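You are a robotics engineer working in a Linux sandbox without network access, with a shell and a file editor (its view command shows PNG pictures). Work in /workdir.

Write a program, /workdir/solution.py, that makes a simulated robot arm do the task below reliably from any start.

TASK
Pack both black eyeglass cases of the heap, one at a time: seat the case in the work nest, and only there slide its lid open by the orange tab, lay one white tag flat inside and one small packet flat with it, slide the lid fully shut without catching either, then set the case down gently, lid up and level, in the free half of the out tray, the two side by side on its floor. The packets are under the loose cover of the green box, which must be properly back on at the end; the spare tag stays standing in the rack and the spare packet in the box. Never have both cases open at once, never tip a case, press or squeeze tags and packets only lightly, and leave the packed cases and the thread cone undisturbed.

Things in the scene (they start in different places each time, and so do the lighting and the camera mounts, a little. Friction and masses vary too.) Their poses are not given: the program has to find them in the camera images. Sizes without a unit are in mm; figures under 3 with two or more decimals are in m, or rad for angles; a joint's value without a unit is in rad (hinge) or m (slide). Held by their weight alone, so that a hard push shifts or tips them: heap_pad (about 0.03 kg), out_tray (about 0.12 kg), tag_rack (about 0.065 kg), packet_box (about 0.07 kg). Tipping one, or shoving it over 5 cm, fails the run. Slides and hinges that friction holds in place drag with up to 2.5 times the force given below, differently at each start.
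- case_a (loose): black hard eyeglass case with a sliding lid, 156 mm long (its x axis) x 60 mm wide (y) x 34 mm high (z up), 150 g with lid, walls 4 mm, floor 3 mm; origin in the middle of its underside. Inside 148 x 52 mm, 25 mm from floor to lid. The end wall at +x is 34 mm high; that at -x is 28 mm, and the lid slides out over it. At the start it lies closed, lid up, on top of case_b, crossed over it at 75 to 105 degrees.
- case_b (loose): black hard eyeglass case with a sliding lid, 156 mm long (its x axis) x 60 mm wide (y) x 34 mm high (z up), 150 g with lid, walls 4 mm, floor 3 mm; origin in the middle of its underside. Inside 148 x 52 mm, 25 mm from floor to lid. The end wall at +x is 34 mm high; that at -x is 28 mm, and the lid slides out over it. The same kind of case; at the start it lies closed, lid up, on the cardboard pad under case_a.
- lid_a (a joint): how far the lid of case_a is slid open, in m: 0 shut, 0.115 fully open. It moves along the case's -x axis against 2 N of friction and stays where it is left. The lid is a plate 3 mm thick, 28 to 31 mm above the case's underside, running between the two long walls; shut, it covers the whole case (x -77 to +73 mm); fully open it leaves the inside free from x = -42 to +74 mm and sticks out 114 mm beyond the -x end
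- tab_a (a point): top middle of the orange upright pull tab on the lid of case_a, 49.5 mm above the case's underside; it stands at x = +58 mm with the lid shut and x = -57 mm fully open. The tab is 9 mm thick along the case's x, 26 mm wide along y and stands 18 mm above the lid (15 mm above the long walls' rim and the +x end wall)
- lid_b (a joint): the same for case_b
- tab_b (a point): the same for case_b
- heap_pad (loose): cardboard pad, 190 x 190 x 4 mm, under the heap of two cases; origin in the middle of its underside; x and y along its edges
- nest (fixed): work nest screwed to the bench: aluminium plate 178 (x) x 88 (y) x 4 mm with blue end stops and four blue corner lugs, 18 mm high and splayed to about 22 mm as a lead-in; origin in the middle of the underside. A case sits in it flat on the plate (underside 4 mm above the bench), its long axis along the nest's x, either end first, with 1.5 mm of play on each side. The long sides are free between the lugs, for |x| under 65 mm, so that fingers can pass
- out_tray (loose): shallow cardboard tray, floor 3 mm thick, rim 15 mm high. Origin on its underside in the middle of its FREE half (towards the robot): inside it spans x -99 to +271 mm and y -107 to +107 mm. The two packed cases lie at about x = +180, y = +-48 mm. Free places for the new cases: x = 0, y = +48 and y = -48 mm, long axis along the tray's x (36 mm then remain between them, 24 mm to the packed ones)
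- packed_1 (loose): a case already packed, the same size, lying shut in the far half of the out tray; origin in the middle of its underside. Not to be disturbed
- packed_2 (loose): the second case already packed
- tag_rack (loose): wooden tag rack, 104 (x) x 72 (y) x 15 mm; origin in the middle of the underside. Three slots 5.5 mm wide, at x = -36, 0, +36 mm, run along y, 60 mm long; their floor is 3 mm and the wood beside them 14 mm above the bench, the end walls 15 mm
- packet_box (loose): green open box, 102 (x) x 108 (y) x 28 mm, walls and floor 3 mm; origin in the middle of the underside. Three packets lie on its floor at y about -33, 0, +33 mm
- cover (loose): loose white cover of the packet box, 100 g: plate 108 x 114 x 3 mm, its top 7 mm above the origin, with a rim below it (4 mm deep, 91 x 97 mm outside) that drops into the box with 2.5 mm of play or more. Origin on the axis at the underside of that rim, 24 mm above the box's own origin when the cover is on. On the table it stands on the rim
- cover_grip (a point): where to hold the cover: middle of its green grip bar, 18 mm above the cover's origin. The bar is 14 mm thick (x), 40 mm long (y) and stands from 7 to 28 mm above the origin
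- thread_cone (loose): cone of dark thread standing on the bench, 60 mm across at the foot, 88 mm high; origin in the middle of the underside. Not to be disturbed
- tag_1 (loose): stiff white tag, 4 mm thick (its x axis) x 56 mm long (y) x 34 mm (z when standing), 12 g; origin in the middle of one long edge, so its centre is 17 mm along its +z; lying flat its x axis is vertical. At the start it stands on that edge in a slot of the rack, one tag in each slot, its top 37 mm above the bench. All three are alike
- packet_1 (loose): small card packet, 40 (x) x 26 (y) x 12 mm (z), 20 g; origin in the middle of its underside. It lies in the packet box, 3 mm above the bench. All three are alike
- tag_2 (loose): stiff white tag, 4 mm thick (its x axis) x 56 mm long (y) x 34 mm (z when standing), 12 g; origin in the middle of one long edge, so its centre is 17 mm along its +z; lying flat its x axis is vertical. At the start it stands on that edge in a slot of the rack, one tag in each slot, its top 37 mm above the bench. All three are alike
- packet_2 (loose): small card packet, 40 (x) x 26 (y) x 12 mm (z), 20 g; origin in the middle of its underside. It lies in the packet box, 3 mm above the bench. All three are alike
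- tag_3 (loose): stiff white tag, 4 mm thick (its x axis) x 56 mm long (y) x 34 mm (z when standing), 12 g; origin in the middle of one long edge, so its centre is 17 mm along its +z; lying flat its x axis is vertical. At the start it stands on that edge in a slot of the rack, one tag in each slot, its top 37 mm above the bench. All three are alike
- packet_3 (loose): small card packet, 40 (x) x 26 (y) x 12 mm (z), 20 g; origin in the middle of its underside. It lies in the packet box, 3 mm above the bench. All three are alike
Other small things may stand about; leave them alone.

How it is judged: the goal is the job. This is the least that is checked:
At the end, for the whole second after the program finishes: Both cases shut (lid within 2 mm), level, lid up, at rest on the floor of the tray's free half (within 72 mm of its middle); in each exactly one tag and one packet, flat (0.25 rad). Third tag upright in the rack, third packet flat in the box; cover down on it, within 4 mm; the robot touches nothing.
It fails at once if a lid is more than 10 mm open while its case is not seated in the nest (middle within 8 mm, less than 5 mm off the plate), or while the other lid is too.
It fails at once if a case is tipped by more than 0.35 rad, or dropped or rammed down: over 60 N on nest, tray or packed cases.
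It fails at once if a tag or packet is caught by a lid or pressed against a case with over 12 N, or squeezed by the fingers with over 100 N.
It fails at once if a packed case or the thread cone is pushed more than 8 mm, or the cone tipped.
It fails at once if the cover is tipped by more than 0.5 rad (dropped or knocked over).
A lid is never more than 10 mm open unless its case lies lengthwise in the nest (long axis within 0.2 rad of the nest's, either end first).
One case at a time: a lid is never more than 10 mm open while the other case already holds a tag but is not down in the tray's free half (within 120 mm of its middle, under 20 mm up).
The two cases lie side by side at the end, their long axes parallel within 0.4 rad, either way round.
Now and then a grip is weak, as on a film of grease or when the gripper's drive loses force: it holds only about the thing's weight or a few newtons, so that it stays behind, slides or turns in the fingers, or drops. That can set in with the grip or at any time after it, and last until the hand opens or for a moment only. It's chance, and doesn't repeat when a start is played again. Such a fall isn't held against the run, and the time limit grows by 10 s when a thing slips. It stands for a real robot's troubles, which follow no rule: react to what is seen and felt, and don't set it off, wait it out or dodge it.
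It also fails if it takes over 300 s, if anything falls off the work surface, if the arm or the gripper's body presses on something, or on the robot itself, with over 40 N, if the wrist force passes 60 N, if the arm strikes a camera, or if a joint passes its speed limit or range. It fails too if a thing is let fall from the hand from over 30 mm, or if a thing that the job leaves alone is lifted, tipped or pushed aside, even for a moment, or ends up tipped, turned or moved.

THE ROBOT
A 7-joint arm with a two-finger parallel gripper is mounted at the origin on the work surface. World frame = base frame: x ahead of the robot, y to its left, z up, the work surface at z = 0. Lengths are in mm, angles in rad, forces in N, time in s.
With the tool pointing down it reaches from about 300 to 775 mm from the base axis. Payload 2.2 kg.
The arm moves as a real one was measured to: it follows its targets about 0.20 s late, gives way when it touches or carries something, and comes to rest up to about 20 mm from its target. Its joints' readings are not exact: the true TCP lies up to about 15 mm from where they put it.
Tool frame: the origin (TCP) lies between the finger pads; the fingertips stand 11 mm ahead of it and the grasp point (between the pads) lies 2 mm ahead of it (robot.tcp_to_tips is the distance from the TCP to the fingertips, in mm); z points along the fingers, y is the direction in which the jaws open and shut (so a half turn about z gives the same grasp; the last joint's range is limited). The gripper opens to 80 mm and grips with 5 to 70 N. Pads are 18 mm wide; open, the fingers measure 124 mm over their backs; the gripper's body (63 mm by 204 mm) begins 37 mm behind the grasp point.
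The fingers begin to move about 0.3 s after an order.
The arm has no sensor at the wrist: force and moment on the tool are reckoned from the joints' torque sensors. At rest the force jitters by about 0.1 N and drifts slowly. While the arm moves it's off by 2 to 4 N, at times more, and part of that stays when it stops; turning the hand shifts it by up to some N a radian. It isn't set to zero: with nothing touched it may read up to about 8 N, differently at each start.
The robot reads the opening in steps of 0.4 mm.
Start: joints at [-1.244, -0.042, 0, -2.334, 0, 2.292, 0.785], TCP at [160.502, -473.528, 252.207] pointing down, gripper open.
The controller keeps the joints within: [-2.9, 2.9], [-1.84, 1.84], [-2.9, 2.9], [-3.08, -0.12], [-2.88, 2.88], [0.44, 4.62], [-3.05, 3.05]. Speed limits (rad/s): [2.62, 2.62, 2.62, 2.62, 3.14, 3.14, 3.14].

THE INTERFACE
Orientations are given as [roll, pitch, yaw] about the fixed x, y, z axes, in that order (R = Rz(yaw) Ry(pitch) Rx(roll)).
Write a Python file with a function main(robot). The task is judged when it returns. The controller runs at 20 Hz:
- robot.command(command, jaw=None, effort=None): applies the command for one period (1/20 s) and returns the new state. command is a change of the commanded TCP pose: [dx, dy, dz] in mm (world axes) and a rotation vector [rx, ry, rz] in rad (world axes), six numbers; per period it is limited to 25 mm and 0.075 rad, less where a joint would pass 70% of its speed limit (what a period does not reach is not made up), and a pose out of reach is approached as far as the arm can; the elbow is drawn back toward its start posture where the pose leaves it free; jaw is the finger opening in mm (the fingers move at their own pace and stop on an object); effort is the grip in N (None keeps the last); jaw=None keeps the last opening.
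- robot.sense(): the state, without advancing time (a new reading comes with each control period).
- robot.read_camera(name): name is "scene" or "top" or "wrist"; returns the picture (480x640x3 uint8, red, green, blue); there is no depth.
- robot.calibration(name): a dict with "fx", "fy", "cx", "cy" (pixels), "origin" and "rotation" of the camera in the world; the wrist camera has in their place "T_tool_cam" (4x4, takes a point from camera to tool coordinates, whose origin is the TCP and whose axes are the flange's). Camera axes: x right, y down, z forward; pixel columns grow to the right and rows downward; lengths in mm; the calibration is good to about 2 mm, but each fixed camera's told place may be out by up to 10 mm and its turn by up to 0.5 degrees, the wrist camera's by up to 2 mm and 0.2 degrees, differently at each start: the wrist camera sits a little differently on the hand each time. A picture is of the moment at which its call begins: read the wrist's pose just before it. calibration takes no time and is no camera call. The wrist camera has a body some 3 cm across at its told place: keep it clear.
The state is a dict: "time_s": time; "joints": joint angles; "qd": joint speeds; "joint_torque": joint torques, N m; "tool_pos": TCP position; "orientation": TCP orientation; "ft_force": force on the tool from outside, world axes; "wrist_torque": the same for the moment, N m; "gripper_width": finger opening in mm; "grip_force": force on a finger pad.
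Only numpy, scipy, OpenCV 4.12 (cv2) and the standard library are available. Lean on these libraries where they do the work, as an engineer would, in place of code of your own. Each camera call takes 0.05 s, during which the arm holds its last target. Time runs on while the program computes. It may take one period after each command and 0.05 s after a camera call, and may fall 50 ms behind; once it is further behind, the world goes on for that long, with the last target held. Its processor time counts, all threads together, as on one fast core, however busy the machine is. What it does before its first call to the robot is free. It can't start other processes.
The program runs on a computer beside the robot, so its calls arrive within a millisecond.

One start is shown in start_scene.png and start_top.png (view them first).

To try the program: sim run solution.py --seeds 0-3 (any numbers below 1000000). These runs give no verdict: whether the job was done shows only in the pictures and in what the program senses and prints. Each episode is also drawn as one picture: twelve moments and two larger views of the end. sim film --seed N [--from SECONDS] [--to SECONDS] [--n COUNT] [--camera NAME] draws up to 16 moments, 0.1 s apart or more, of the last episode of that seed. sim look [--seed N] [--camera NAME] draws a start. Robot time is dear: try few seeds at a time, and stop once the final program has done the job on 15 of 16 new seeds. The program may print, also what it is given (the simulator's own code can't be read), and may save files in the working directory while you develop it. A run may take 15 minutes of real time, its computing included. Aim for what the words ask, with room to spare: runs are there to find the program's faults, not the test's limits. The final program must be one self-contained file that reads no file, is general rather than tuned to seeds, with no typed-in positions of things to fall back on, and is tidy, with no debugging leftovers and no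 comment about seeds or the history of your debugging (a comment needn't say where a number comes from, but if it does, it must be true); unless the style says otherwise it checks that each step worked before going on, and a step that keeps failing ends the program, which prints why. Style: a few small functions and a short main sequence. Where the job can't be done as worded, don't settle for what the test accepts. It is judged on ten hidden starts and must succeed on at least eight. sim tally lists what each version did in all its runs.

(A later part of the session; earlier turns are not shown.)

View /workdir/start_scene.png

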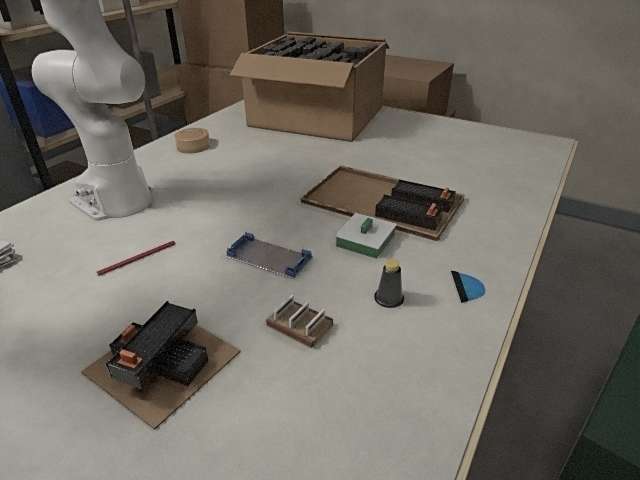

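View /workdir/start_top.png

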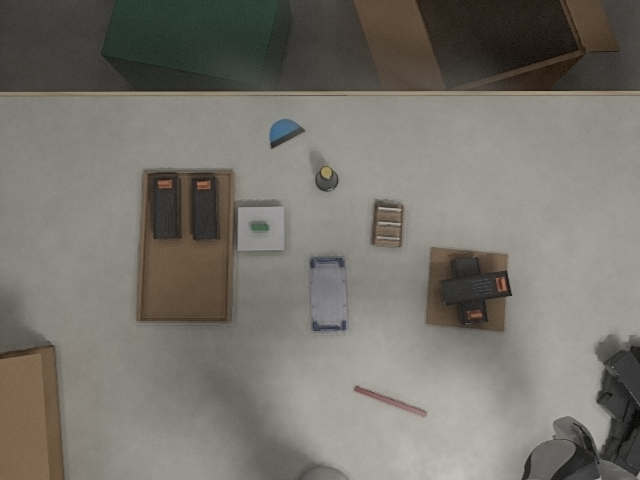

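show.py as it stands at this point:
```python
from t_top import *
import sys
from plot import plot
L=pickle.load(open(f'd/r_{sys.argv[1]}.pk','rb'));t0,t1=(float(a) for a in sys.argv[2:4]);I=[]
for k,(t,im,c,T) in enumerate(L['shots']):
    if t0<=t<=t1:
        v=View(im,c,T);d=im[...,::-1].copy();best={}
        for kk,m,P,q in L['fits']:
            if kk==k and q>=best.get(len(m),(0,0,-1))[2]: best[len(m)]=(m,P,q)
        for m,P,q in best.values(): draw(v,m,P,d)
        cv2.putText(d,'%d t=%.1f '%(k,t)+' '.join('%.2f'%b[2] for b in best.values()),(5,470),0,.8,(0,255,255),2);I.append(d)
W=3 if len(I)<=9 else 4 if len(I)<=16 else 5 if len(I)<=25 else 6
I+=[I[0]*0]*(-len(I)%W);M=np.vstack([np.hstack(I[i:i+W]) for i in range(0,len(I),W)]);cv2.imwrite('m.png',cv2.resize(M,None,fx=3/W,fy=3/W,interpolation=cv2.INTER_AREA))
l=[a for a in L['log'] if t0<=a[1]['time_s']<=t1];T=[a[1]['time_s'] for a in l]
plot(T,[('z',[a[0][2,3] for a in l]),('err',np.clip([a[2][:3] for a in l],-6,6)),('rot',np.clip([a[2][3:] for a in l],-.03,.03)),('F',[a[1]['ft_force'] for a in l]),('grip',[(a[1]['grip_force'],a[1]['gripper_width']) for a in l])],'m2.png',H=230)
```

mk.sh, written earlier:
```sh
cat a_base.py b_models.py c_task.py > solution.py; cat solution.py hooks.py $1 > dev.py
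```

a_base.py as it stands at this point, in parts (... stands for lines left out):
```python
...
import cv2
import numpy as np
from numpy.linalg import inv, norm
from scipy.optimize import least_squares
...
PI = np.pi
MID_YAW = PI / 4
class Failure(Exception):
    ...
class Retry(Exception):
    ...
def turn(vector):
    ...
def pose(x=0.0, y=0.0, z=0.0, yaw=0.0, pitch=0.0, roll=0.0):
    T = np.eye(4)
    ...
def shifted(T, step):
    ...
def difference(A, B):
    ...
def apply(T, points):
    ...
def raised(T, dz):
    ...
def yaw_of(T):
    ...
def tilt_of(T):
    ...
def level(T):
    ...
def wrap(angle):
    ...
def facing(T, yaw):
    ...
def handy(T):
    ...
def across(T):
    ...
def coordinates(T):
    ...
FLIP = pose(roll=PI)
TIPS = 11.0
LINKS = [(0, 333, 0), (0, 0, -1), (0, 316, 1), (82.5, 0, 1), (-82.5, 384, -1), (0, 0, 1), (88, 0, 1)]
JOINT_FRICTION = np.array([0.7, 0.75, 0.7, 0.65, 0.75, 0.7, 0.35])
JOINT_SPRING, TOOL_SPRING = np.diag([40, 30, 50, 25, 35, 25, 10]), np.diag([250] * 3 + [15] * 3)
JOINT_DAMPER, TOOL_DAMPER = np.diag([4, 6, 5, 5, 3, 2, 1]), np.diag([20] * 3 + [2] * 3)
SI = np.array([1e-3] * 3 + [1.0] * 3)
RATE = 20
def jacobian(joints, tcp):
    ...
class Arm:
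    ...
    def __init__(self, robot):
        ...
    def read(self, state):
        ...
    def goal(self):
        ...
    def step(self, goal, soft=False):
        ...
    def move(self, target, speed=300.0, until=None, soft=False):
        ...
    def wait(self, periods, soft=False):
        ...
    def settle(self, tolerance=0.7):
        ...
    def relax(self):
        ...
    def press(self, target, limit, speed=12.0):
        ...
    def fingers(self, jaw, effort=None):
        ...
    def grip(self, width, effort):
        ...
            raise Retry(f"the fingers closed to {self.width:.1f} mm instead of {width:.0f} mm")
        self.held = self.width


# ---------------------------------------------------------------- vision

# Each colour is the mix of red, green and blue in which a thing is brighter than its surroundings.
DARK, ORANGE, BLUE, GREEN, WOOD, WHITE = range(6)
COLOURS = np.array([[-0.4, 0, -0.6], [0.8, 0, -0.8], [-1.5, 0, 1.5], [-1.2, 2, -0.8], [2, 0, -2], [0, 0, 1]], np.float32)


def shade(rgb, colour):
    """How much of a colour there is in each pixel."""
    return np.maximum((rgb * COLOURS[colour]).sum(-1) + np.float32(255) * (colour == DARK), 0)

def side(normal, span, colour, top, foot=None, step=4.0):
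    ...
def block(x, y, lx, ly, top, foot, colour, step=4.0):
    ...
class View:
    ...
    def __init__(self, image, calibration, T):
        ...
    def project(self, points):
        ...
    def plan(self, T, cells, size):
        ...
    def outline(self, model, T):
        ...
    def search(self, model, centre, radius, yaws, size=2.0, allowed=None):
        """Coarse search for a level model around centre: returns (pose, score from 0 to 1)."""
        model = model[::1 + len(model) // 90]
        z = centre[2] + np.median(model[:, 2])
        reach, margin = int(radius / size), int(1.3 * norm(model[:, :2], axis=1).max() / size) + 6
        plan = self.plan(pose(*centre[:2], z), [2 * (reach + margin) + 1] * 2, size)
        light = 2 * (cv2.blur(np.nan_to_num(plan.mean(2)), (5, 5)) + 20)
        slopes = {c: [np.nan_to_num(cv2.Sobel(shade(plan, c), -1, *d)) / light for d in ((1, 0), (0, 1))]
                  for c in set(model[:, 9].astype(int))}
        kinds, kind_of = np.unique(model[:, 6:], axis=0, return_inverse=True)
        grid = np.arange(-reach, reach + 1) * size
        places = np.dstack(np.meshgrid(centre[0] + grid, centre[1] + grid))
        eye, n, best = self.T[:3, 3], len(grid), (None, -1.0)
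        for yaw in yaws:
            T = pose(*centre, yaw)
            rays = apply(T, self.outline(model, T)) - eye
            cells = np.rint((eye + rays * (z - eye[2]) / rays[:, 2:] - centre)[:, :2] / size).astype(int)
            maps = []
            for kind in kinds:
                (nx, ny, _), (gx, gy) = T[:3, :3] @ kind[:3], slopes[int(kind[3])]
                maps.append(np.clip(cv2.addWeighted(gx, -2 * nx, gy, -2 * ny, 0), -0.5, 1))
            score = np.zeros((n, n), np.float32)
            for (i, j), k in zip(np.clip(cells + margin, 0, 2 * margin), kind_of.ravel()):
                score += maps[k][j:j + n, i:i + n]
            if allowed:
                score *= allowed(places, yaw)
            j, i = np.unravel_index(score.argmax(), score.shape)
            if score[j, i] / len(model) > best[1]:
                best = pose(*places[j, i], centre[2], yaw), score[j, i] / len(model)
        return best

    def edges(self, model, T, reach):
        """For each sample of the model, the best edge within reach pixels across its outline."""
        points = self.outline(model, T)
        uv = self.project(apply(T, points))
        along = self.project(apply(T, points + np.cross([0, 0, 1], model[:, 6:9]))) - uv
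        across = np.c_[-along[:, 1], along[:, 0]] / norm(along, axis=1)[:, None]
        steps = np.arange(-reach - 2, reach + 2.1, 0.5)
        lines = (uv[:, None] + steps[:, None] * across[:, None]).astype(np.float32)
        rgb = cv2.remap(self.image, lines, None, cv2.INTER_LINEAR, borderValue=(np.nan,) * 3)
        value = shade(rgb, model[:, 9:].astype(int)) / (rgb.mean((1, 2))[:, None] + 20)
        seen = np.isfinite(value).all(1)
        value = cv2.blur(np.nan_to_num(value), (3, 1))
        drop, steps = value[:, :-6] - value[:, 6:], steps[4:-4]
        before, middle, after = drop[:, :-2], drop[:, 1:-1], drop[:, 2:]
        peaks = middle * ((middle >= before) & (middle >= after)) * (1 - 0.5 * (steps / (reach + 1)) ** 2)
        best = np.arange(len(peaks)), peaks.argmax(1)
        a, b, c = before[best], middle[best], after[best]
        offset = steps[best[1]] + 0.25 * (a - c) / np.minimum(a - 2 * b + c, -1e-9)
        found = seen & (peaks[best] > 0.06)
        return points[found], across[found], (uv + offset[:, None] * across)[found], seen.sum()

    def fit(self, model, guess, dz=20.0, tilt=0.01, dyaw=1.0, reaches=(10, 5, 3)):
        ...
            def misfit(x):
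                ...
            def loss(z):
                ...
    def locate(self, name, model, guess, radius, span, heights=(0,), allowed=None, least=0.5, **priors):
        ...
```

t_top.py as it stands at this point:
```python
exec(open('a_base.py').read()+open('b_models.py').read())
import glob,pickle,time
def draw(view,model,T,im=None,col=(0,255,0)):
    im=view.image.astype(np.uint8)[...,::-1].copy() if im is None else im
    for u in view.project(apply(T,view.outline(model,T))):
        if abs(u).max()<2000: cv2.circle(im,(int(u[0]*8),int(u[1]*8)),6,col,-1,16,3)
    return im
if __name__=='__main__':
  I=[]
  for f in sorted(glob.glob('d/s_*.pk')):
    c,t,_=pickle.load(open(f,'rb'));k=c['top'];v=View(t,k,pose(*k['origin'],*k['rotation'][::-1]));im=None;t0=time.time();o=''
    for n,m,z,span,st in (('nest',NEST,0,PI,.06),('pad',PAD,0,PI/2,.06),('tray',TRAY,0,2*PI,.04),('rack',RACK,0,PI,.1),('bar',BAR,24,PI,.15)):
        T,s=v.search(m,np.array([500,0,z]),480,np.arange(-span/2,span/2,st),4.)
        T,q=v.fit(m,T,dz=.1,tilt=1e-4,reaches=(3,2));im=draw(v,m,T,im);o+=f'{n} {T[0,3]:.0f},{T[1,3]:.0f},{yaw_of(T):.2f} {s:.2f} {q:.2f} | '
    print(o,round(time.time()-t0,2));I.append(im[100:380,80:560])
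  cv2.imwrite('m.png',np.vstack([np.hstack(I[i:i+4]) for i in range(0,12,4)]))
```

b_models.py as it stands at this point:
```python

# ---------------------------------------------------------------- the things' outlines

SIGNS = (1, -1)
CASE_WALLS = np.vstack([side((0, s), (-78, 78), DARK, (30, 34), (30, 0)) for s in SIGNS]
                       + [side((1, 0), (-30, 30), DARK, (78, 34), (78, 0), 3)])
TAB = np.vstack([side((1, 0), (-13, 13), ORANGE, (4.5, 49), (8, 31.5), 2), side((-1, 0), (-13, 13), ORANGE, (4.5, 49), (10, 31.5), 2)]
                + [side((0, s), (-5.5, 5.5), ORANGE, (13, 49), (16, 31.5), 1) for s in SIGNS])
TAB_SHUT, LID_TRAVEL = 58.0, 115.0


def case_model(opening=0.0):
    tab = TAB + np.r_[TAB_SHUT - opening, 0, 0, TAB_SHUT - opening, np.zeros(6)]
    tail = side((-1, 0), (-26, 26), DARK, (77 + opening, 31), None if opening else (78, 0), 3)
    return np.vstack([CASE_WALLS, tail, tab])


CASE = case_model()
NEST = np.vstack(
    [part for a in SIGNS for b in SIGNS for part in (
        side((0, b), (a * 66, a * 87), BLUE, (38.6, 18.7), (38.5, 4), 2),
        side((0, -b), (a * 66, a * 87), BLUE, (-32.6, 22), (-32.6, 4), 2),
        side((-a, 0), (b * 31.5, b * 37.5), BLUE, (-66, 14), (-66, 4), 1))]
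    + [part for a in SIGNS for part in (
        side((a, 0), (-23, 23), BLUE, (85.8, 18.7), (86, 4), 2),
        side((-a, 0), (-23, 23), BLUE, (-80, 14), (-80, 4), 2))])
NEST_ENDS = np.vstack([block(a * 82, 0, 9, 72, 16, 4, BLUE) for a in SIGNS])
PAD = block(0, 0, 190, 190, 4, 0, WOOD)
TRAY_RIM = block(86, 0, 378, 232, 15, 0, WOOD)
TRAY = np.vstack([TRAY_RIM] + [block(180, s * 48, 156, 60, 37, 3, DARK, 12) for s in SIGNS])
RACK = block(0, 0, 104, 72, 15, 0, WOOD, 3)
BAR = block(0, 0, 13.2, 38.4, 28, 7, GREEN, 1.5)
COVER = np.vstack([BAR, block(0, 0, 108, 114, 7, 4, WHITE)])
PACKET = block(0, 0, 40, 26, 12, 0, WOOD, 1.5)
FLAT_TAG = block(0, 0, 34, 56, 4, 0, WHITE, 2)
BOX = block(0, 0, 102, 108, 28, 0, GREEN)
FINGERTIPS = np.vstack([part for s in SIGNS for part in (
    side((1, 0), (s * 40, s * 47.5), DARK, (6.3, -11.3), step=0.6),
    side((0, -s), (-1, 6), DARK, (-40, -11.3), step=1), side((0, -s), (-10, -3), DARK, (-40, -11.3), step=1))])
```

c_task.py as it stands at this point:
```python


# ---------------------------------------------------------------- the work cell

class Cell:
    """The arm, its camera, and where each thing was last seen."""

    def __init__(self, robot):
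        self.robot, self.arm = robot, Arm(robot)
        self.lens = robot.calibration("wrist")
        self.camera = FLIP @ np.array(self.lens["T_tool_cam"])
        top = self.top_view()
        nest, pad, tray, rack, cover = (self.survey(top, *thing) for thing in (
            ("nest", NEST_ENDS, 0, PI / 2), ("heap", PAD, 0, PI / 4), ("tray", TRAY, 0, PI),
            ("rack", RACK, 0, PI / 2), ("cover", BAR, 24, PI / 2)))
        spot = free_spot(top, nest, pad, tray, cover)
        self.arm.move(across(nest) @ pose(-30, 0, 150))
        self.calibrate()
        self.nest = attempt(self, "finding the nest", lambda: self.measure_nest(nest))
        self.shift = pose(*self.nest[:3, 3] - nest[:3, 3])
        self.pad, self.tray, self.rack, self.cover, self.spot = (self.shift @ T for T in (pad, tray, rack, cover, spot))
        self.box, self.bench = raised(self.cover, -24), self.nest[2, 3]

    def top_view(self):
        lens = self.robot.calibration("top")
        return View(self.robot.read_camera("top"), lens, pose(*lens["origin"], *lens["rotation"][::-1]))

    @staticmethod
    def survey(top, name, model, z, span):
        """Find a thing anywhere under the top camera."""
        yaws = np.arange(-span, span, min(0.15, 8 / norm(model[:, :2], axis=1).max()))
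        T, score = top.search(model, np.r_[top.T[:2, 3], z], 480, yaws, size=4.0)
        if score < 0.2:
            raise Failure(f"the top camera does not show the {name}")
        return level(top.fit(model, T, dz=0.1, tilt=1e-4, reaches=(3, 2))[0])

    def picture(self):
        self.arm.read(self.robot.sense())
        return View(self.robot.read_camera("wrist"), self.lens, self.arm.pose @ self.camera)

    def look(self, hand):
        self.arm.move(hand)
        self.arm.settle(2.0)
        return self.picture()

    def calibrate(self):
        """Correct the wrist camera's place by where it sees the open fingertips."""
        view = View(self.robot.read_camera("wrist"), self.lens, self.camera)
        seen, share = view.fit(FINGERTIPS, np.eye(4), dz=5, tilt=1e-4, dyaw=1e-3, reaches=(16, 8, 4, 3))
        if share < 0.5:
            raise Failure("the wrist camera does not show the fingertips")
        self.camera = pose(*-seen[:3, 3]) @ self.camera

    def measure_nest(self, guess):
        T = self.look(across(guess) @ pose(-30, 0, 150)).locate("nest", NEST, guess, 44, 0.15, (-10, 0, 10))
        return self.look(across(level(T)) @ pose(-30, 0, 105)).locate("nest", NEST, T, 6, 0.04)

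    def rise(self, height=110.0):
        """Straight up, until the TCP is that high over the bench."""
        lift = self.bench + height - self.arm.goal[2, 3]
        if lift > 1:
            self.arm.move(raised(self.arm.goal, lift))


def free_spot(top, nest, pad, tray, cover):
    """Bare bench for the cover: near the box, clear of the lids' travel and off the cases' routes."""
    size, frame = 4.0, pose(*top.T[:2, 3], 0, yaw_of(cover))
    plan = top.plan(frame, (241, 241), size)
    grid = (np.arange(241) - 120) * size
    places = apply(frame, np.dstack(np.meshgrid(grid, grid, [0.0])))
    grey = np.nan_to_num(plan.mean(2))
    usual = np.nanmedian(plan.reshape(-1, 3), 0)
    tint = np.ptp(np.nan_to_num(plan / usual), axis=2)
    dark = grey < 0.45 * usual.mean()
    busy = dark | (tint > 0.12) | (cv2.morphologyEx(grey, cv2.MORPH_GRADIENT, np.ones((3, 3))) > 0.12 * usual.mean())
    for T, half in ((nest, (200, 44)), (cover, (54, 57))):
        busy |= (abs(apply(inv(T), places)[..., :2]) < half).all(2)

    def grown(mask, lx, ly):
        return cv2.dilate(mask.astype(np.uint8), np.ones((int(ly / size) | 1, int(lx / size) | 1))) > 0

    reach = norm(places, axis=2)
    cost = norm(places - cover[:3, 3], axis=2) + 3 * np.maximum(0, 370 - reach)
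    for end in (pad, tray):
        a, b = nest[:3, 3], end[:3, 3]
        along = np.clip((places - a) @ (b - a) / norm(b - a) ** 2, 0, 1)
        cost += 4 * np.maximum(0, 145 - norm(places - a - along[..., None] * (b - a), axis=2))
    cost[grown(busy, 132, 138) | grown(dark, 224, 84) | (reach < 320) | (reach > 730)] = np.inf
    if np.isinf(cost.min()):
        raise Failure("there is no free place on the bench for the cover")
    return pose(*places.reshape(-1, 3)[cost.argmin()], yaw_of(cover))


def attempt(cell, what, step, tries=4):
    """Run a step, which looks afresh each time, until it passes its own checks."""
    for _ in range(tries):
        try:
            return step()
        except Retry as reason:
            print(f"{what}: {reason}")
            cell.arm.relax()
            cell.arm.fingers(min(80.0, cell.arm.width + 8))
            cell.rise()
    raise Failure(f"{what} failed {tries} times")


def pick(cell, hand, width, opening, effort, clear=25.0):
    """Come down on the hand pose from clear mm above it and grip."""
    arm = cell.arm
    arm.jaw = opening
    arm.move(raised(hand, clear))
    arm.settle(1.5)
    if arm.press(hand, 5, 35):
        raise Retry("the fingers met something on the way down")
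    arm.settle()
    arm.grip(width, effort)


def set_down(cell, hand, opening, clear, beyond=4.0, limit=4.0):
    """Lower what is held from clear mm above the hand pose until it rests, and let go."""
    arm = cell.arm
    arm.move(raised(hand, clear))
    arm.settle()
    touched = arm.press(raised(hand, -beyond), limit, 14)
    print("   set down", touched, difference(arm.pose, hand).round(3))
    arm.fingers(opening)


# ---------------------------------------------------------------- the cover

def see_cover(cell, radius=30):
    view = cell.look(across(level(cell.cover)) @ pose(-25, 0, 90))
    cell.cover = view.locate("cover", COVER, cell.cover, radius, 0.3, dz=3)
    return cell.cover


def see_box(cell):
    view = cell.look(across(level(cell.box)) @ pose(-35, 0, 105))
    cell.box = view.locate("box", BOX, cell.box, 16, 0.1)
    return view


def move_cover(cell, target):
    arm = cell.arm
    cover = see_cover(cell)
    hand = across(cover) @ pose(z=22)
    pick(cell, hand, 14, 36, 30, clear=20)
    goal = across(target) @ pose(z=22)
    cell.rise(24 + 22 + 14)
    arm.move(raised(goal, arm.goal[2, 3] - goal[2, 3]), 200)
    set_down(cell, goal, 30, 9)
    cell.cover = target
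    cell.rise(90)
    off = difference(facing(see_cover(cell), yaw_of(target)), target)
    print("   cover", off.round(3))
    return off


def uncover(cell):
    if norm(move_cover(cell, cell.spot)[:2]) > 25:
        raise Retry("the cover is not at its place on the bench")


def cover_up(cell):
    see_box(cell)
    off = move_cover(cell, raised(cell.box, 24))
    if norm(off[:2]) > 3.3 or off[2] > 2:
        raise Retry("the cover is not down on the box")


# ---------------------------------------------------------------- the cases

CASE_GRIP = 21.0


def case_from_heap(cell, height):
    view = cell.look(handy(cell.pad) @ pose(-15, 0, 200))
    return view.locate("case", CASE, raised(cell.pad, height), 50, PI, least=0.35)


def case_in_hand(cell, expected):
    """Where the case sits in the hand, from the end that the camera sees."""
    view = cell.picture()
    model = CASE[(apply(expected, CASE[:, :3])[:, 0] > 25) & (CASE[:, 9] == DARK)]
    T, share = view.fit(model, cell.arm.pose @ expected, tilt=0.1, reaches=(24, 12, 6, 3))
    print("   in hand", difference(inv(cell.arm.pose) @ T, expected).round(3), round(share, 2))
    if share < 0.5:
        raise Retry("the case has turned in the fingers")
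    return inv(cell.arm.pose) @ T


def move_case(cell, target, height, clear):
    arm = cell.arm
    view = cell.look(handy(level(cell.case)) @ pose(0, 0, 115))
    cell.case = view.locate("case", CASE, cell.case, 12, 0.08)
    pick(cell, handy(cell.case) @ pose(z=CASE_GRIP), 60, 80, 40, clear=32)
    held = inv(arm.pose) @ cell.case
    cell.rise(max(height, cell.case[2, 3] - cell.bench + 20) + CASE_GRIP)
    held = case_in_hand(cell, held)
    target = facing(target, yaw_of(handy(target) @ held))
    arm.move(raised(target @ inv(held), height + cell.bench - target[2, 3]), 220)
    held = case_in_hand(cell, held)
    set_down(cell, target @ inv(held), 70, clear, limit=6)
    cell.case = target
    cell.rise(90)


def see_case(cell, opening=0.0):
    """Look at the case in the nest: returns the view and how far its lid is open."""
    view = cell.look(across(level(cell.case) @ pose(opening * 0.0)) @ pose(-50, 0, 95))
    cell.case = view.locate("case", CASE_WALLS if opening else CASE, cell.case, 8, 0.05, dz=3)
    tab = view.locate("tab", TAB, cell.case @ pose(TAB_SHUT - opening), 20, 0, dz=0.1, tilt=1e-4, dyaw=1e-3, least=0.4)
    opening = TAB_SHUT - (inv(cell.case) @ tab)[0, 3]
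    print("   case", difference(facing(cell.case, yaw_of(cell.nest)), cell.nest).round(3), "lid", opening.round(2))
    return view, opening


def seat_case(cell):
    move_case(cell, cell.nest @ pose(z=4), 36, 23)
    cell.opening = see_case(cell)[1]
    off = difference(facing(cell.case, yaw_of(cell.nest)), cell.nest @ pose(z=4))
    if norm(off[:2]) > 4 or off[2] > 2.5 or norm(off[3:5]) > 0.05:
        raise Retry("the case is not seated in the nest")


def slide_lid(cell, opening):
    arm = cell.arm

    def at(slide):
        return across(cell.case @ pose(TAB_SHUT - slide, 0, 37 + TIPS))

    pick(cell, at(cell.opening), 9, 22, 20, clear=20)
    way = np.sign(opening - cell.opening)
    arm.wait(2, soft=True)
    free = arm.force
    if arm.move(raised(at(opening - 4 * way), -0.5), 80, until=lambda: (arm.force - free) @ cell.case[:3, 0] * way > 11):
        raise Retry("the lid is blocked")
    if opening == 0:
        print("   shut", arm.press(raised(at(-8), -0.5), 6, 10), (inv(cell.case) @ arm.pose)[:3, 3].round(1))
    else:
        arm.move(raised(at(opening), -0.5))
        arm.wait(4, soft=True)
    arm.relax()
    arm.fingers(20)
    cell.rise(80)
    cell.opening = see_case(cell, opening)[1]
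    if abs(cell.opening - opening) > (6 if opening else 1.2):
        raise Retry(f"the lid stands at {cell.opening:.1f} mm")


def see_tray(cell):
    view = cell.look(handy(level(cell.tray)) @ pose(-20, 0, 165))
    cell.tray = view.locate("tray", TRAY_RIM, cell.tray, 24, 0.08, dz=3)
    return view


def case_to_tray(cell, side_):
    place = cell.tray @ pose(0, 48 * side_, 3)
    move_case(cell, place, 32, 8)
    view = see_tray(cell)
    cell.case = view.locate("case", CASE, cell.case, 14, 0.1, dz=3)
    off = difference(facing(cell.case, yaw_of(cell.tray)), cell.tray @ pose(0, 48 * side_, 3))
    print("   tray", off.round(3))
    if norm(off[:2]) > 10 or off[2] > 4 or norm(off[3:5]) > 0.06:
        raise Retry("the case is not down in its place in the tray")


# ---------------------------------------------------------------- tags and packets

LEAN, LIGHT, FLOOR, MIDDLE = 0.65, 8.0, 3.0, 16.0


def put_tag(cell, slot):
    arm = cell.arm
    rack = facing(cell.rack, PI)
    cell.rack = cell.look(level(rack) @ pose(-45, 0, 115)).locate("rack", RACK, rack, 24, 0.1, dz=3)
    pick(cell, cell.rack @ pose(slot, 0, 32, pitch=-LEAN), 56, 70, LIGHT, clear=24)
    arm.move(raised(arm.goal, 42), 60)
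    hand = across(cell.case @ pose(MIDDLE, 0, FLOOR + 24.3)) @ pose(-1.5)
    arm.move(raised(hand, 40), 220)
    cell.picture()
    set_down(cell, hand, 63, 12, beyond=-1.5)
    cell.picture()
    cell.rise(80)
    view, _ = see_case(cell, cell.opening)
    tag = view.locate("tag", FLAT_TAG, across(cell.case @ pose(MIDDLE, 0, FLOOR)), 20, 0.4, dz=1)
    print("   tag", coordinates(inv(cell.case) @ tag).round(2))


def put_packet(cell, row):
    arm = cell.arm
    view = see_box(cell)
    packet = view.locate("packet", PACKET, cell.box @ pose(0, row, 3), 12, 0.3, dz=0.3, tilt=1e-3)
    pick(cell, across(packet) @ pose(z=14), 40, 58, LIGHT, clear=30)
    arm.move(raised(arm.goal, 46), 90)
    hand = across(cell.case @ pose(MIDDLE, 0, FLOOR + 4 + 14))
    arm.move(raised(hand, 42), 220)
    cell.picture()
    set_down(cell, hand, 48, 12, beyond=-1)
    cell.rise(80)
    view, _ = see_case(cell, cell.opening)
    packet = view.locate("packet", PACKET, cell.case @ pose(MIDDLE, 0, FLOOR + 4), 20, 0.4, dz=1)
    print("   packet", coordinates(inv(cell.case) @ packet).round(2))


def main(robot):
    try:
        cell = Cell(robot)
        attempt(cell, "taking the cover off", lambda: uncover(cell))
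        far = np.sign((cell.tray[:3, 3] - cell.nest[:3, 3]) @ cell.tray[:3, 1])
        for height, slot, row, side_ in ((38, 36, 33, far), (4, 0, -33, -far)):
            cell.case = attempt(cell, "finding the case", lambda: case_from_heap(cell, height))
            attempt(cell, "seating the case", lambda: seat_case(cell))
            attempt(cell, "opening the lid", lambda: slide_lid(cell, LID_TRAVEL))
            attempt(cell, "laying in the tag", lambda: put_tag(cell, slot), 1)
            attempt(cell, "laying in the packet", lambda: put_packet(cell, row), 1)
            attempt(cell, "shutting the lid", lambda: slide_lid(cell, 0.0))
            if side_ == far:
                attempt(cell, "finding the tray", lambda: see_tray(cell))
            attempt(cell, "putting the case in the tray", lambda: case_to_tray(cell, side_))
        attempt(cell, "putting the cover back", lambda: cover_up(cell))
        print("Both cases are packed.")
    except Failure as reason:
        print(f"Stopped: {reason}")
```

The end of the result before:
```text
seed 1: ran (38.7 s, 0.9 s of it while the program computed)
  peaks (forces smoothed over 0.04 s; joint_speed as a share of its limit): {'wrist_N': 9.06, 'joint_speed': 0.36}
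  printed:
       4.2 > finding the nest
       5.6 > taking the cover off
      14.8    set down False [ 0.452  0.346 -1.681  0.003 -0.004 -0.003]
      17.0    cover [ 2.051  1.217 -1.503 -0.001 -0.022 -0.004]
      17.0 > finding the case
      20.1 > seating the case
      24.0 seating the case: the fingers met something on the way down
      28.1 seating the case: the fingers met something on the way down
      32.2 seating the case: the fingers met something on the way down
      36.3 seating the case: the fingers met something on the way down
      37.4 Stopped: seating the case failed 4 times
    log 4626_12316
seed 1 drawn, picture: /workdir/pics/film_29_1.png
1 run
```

```bash
cd /workdir; python3 show.py 4626_12316 0 30
```

View /workdir/m.png

View /workdir/m2.png

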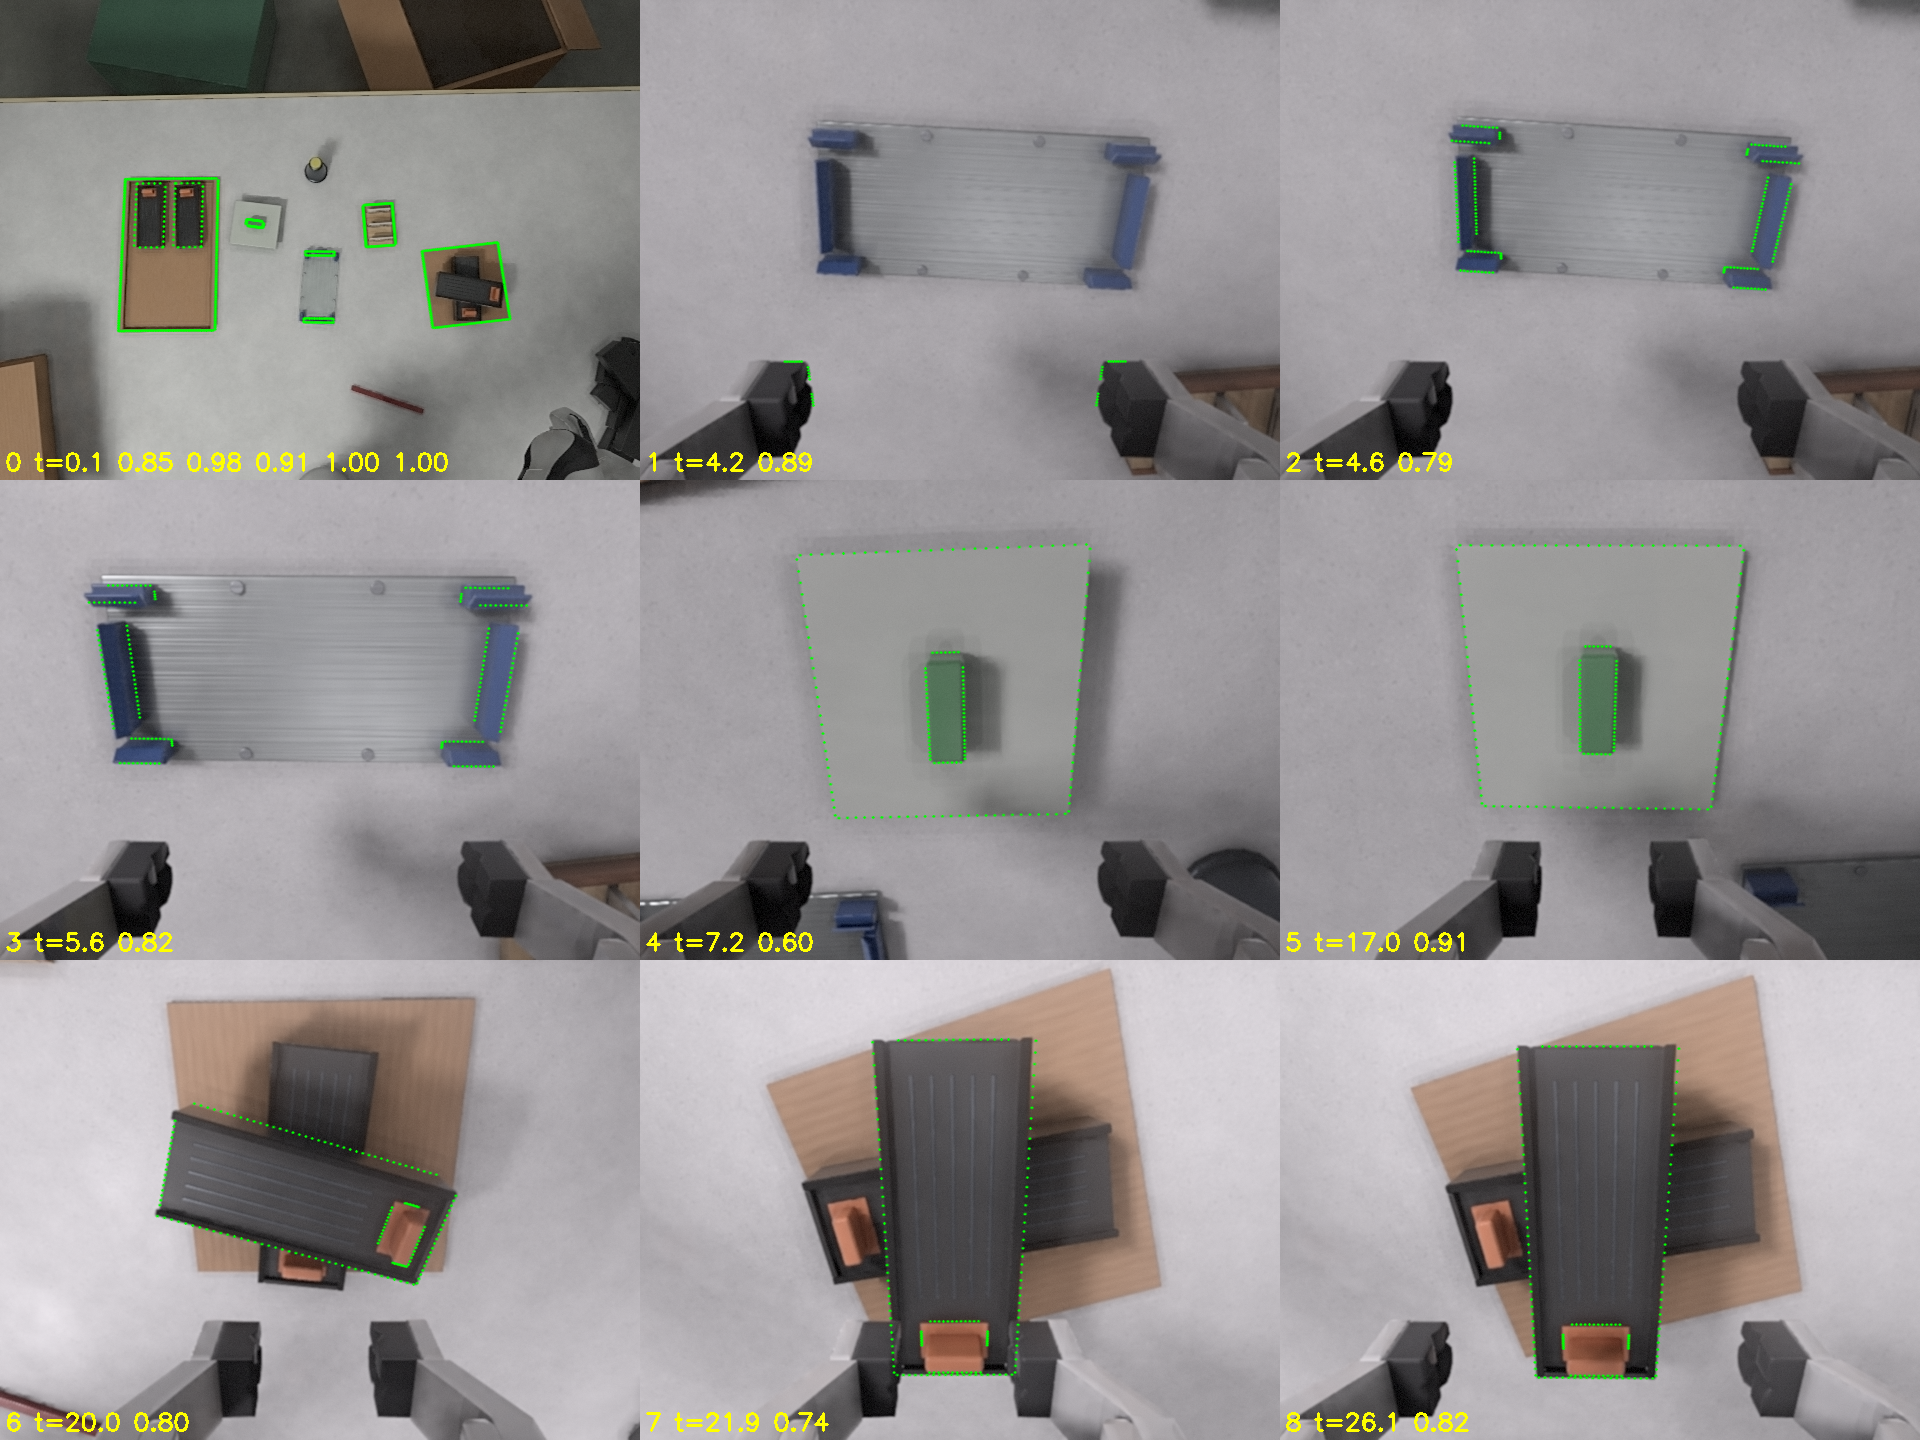

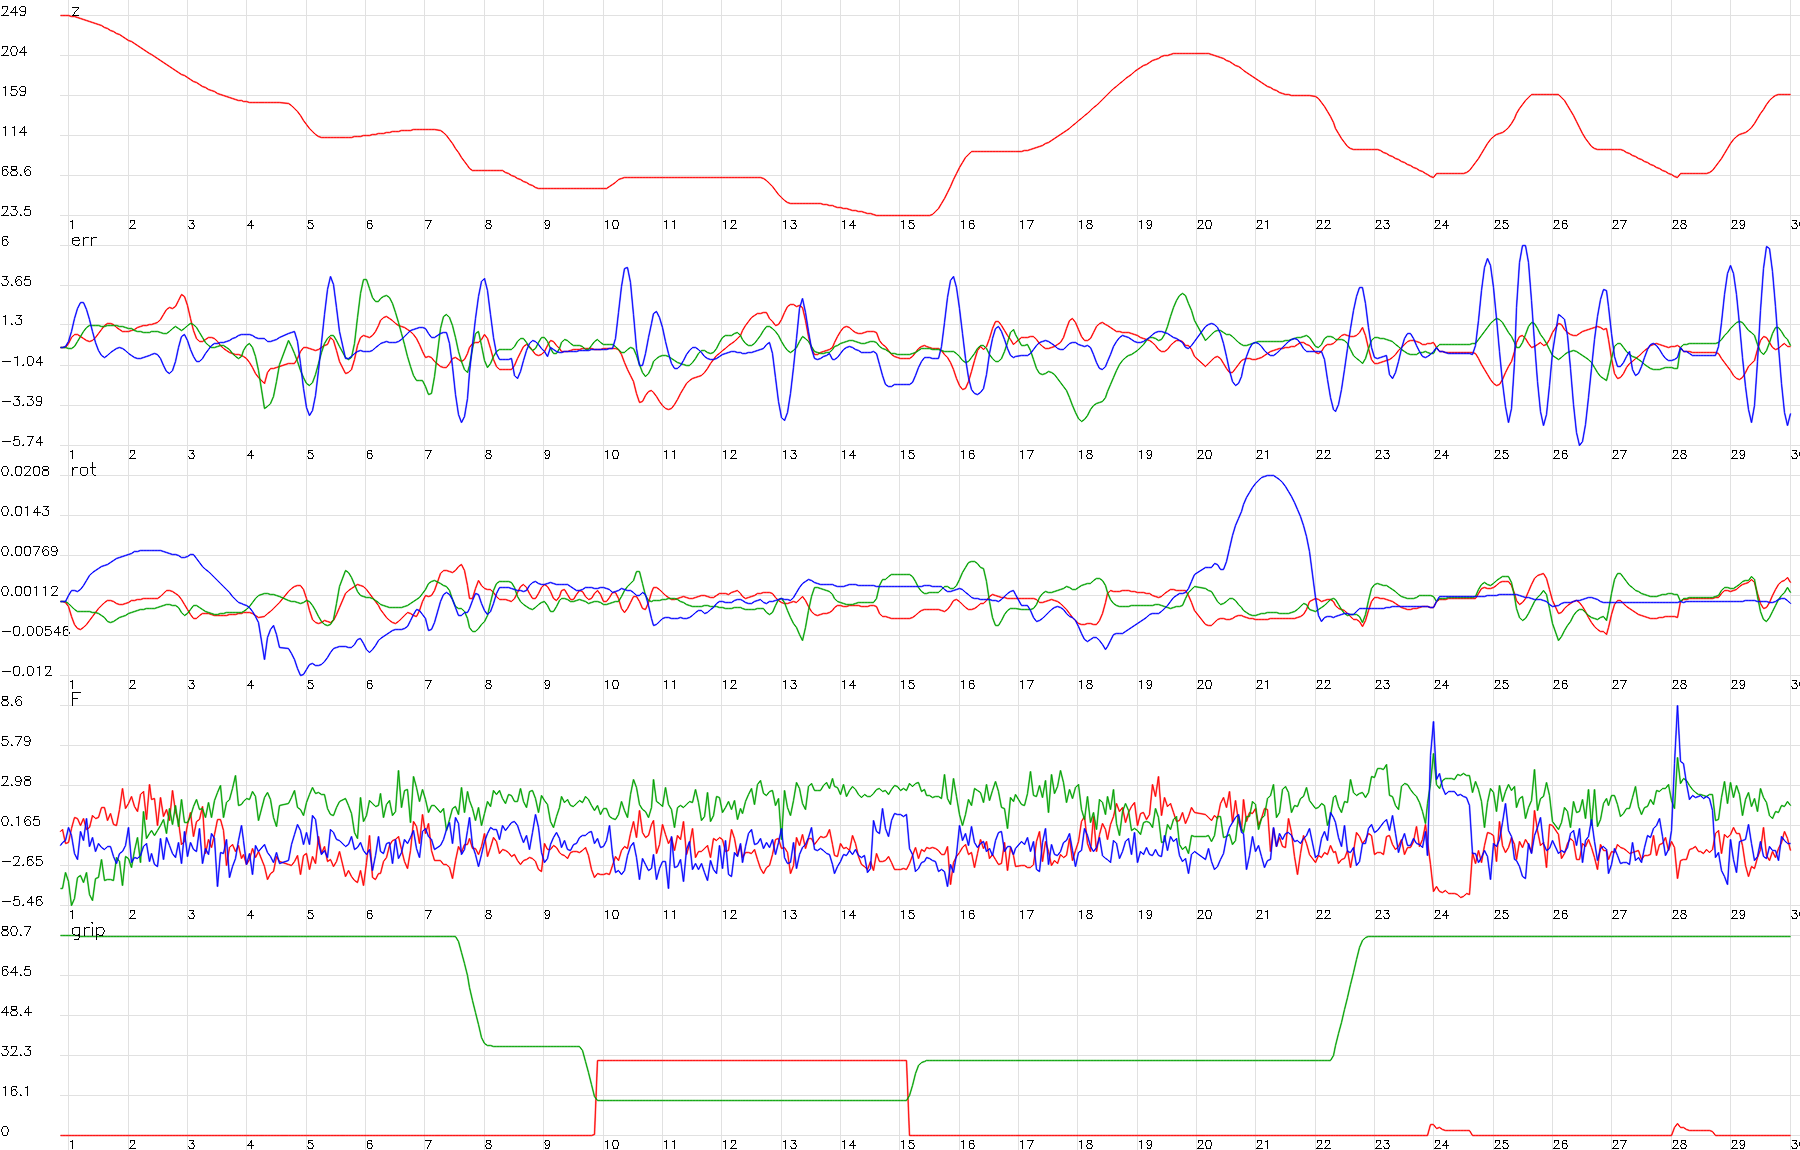

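```bash
cd /workdir; python3 - <<'E'
s=open('a_base.py').read()
s=s.replace("DARK, ORANGE, BLUE, GREEN, WOOD, WHITE = range(6)","# GREY marks an edge that may be brighter on either side.\nDARK, ORANGE, BLUE, GREEN, WOOD, WHITE, GREY = range(7)")
s=s.replace("[2, 0, -2], [0, 0, 1]], np.float32)","[2, 0, -2], [0, 0, 1],\n                    [0.6, 0.6, 0.6]], np.float32)")
s=s.replace("maps.append(np.clip(cv2.addWeighted(gx, -2 * nx, gy, -2 * ny, 0), -0.5, 1))","drop = cv2.addWeighted(gx, -2 * nx, gy, -2 * ny, 0)\n                maps.append(np.clip(abs(drop) if kind[3] == GREY else drop, -0.5, 1))")
s=s.replace("steps[4:-4]\n","steps[4:-4]\n        drop = np.where(model[:, 9:] == GREY, abs(drop), drop)\n")
open('a_base.py','w').write(s)
s=open('b_models.py').read()
s=s.replace("7, 4, WHITE","7, 4, GREY")
open('b_models.py','w').write(s)
s=open('c_task.py').read()
s=s.replace("CASE_GRIP = 21.0","CASE_GRIP = 29.5").replace("clear=32)","clear=24)").replace("beyond=4.0","beyond=6.0")
s=s.replace("        self.arm.move(across(nest) @ pose(-30, 0, 150))\n        self.calibrate()\n","        self.calibrate()\n")
s=s.replace("""    arm.settle(1.5)
    if arm.press(hand""","""    arm.settle(1.5)
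    if abs(arm.width - opening) > 2:
        arm.fingers(opening)
    if arm.press(hand""")
s=s.replace("""    def look(self, hand):
""","""    def look(self, hand):
        self.arm.jaw = 80.0
""")
open('c_task.py','w').write(s)
E
sh mk.sh; sim run dev.py --seeds 1
```

```text
seed 1: ran (141.5 s, 1.4 s of it while the program computed)
  peaks (forces smoothed over 0.04 s; joint_speed as a share of its limit): {'wrist_N': 33.95, 'joint_speed': 0.52}
  printed:
       0.7 > finding the nest
       5.5 > taking the cover off
      14.8    set down True [-0.062  0.167 -1.748  0.002 -0.004 -0.002]
      17.0    cover [ 1.961  1.482 -1.547  0.002 -0.021 -0.002]
      17.0 > finding the case
      20.1 > seating the case
      25.3    in hand [ 1.465  0.45  -1.     0.015  0.02   0.008] 0.77
      27.9    in hand [ 0.007 -0.137 -0.766 -0.006 -0.01  -0.001] 0.96
      32.0    set down True [-0.33   1.042 -1.38   0.002 -0.002  0.001]
      35.5    case [ 0.078 -1.833  2.502  0.008 -0.011 -0.002] lid -1.42
      35.5 > opening the lid
      44.5    case [1.167 0.05  1.81  0.007 0.006 0.001] lid 112.85
      44.5 > laying in the tag
      57.0    set down False [-0.952  0.119  1.973 -0.    -0.     0.002]
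      59.2    case [1.108 0.188 1.772 0.006 0.004 0.001] lid 112.83
      59.2    tag [17.09  4.81  3.8  -1.56 -0.    0.02]
      59.2 > laying in the packet
      70.8    set down False [-1.498 -0.03   1.438 -0.     0.002  0.   ]
      73.0    case [1.057 0.05  1.658 0.005 0.006 0.002] lid 112.96
      73.1    packet [17.59  1.52  6.6  -0.01 -0.01  0.01]
      73.1 > shutting the lid
      79.4    shut True [61.6 -0.4 48.2]
      81.8    case [-1.754 -1.76   1.8    0.002 -0.007  0.   ] lid -1.22
      81.8 shutting the lid: the lid stands at -1.2 mm
      87.2    shut True [58.4 -0.2 48.9]
      89.5    case [-2.159 -2.037  1.319 -0.008 -0.007  0.002] lid -1.17
      89.5 > finding the tray
      92.1 > putting the case in the tray
      97.8    in hand [ 1.23   2.328  0.405  0.015 -0.005  0.001] 0.98
     100.8    in hand [ 0.201 -0.272 -0.002 -0.01   0.001  0.   ] 0.96
     104.0    set down True [-1.211 -0.718 -1.606 -0.002  0.002  0.   ]
     106.5    tray [ 1.399 -3.649  2.52  -0.02   0.007 -0.001]
     106.5 > finding the case
     110.6 > seating the case
     115.2    in hand [ 1.375  0.053 -0.01   0.001 -0.004  0.002] 0.98
     117.8    in hand [ 0.02   0.062 -0.264  0.005 -0.003 -0.   ] 0.98
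     120.9    set down True [ 0.213  0.755 -1.299 -0.    -0.003  0.   ]
     124.4    case [ 0.306 -2.144  2.148  0.003 -0.009 -0.002] lid -1.3
     124.4 > opening the lid
     133.4    case [1.193 0.095 1.869 0.006 0.008 0.002] lid 113.47
     133.4 > laying in the tag
     138.8 laying in the tag: the fingers met something on the way down
     140.1 Stopped: laying in the tag failed 1 times
    log 4626_12316
seed 1 drawn, picture: /workdir/pics/film_30_1.png
1 run
```

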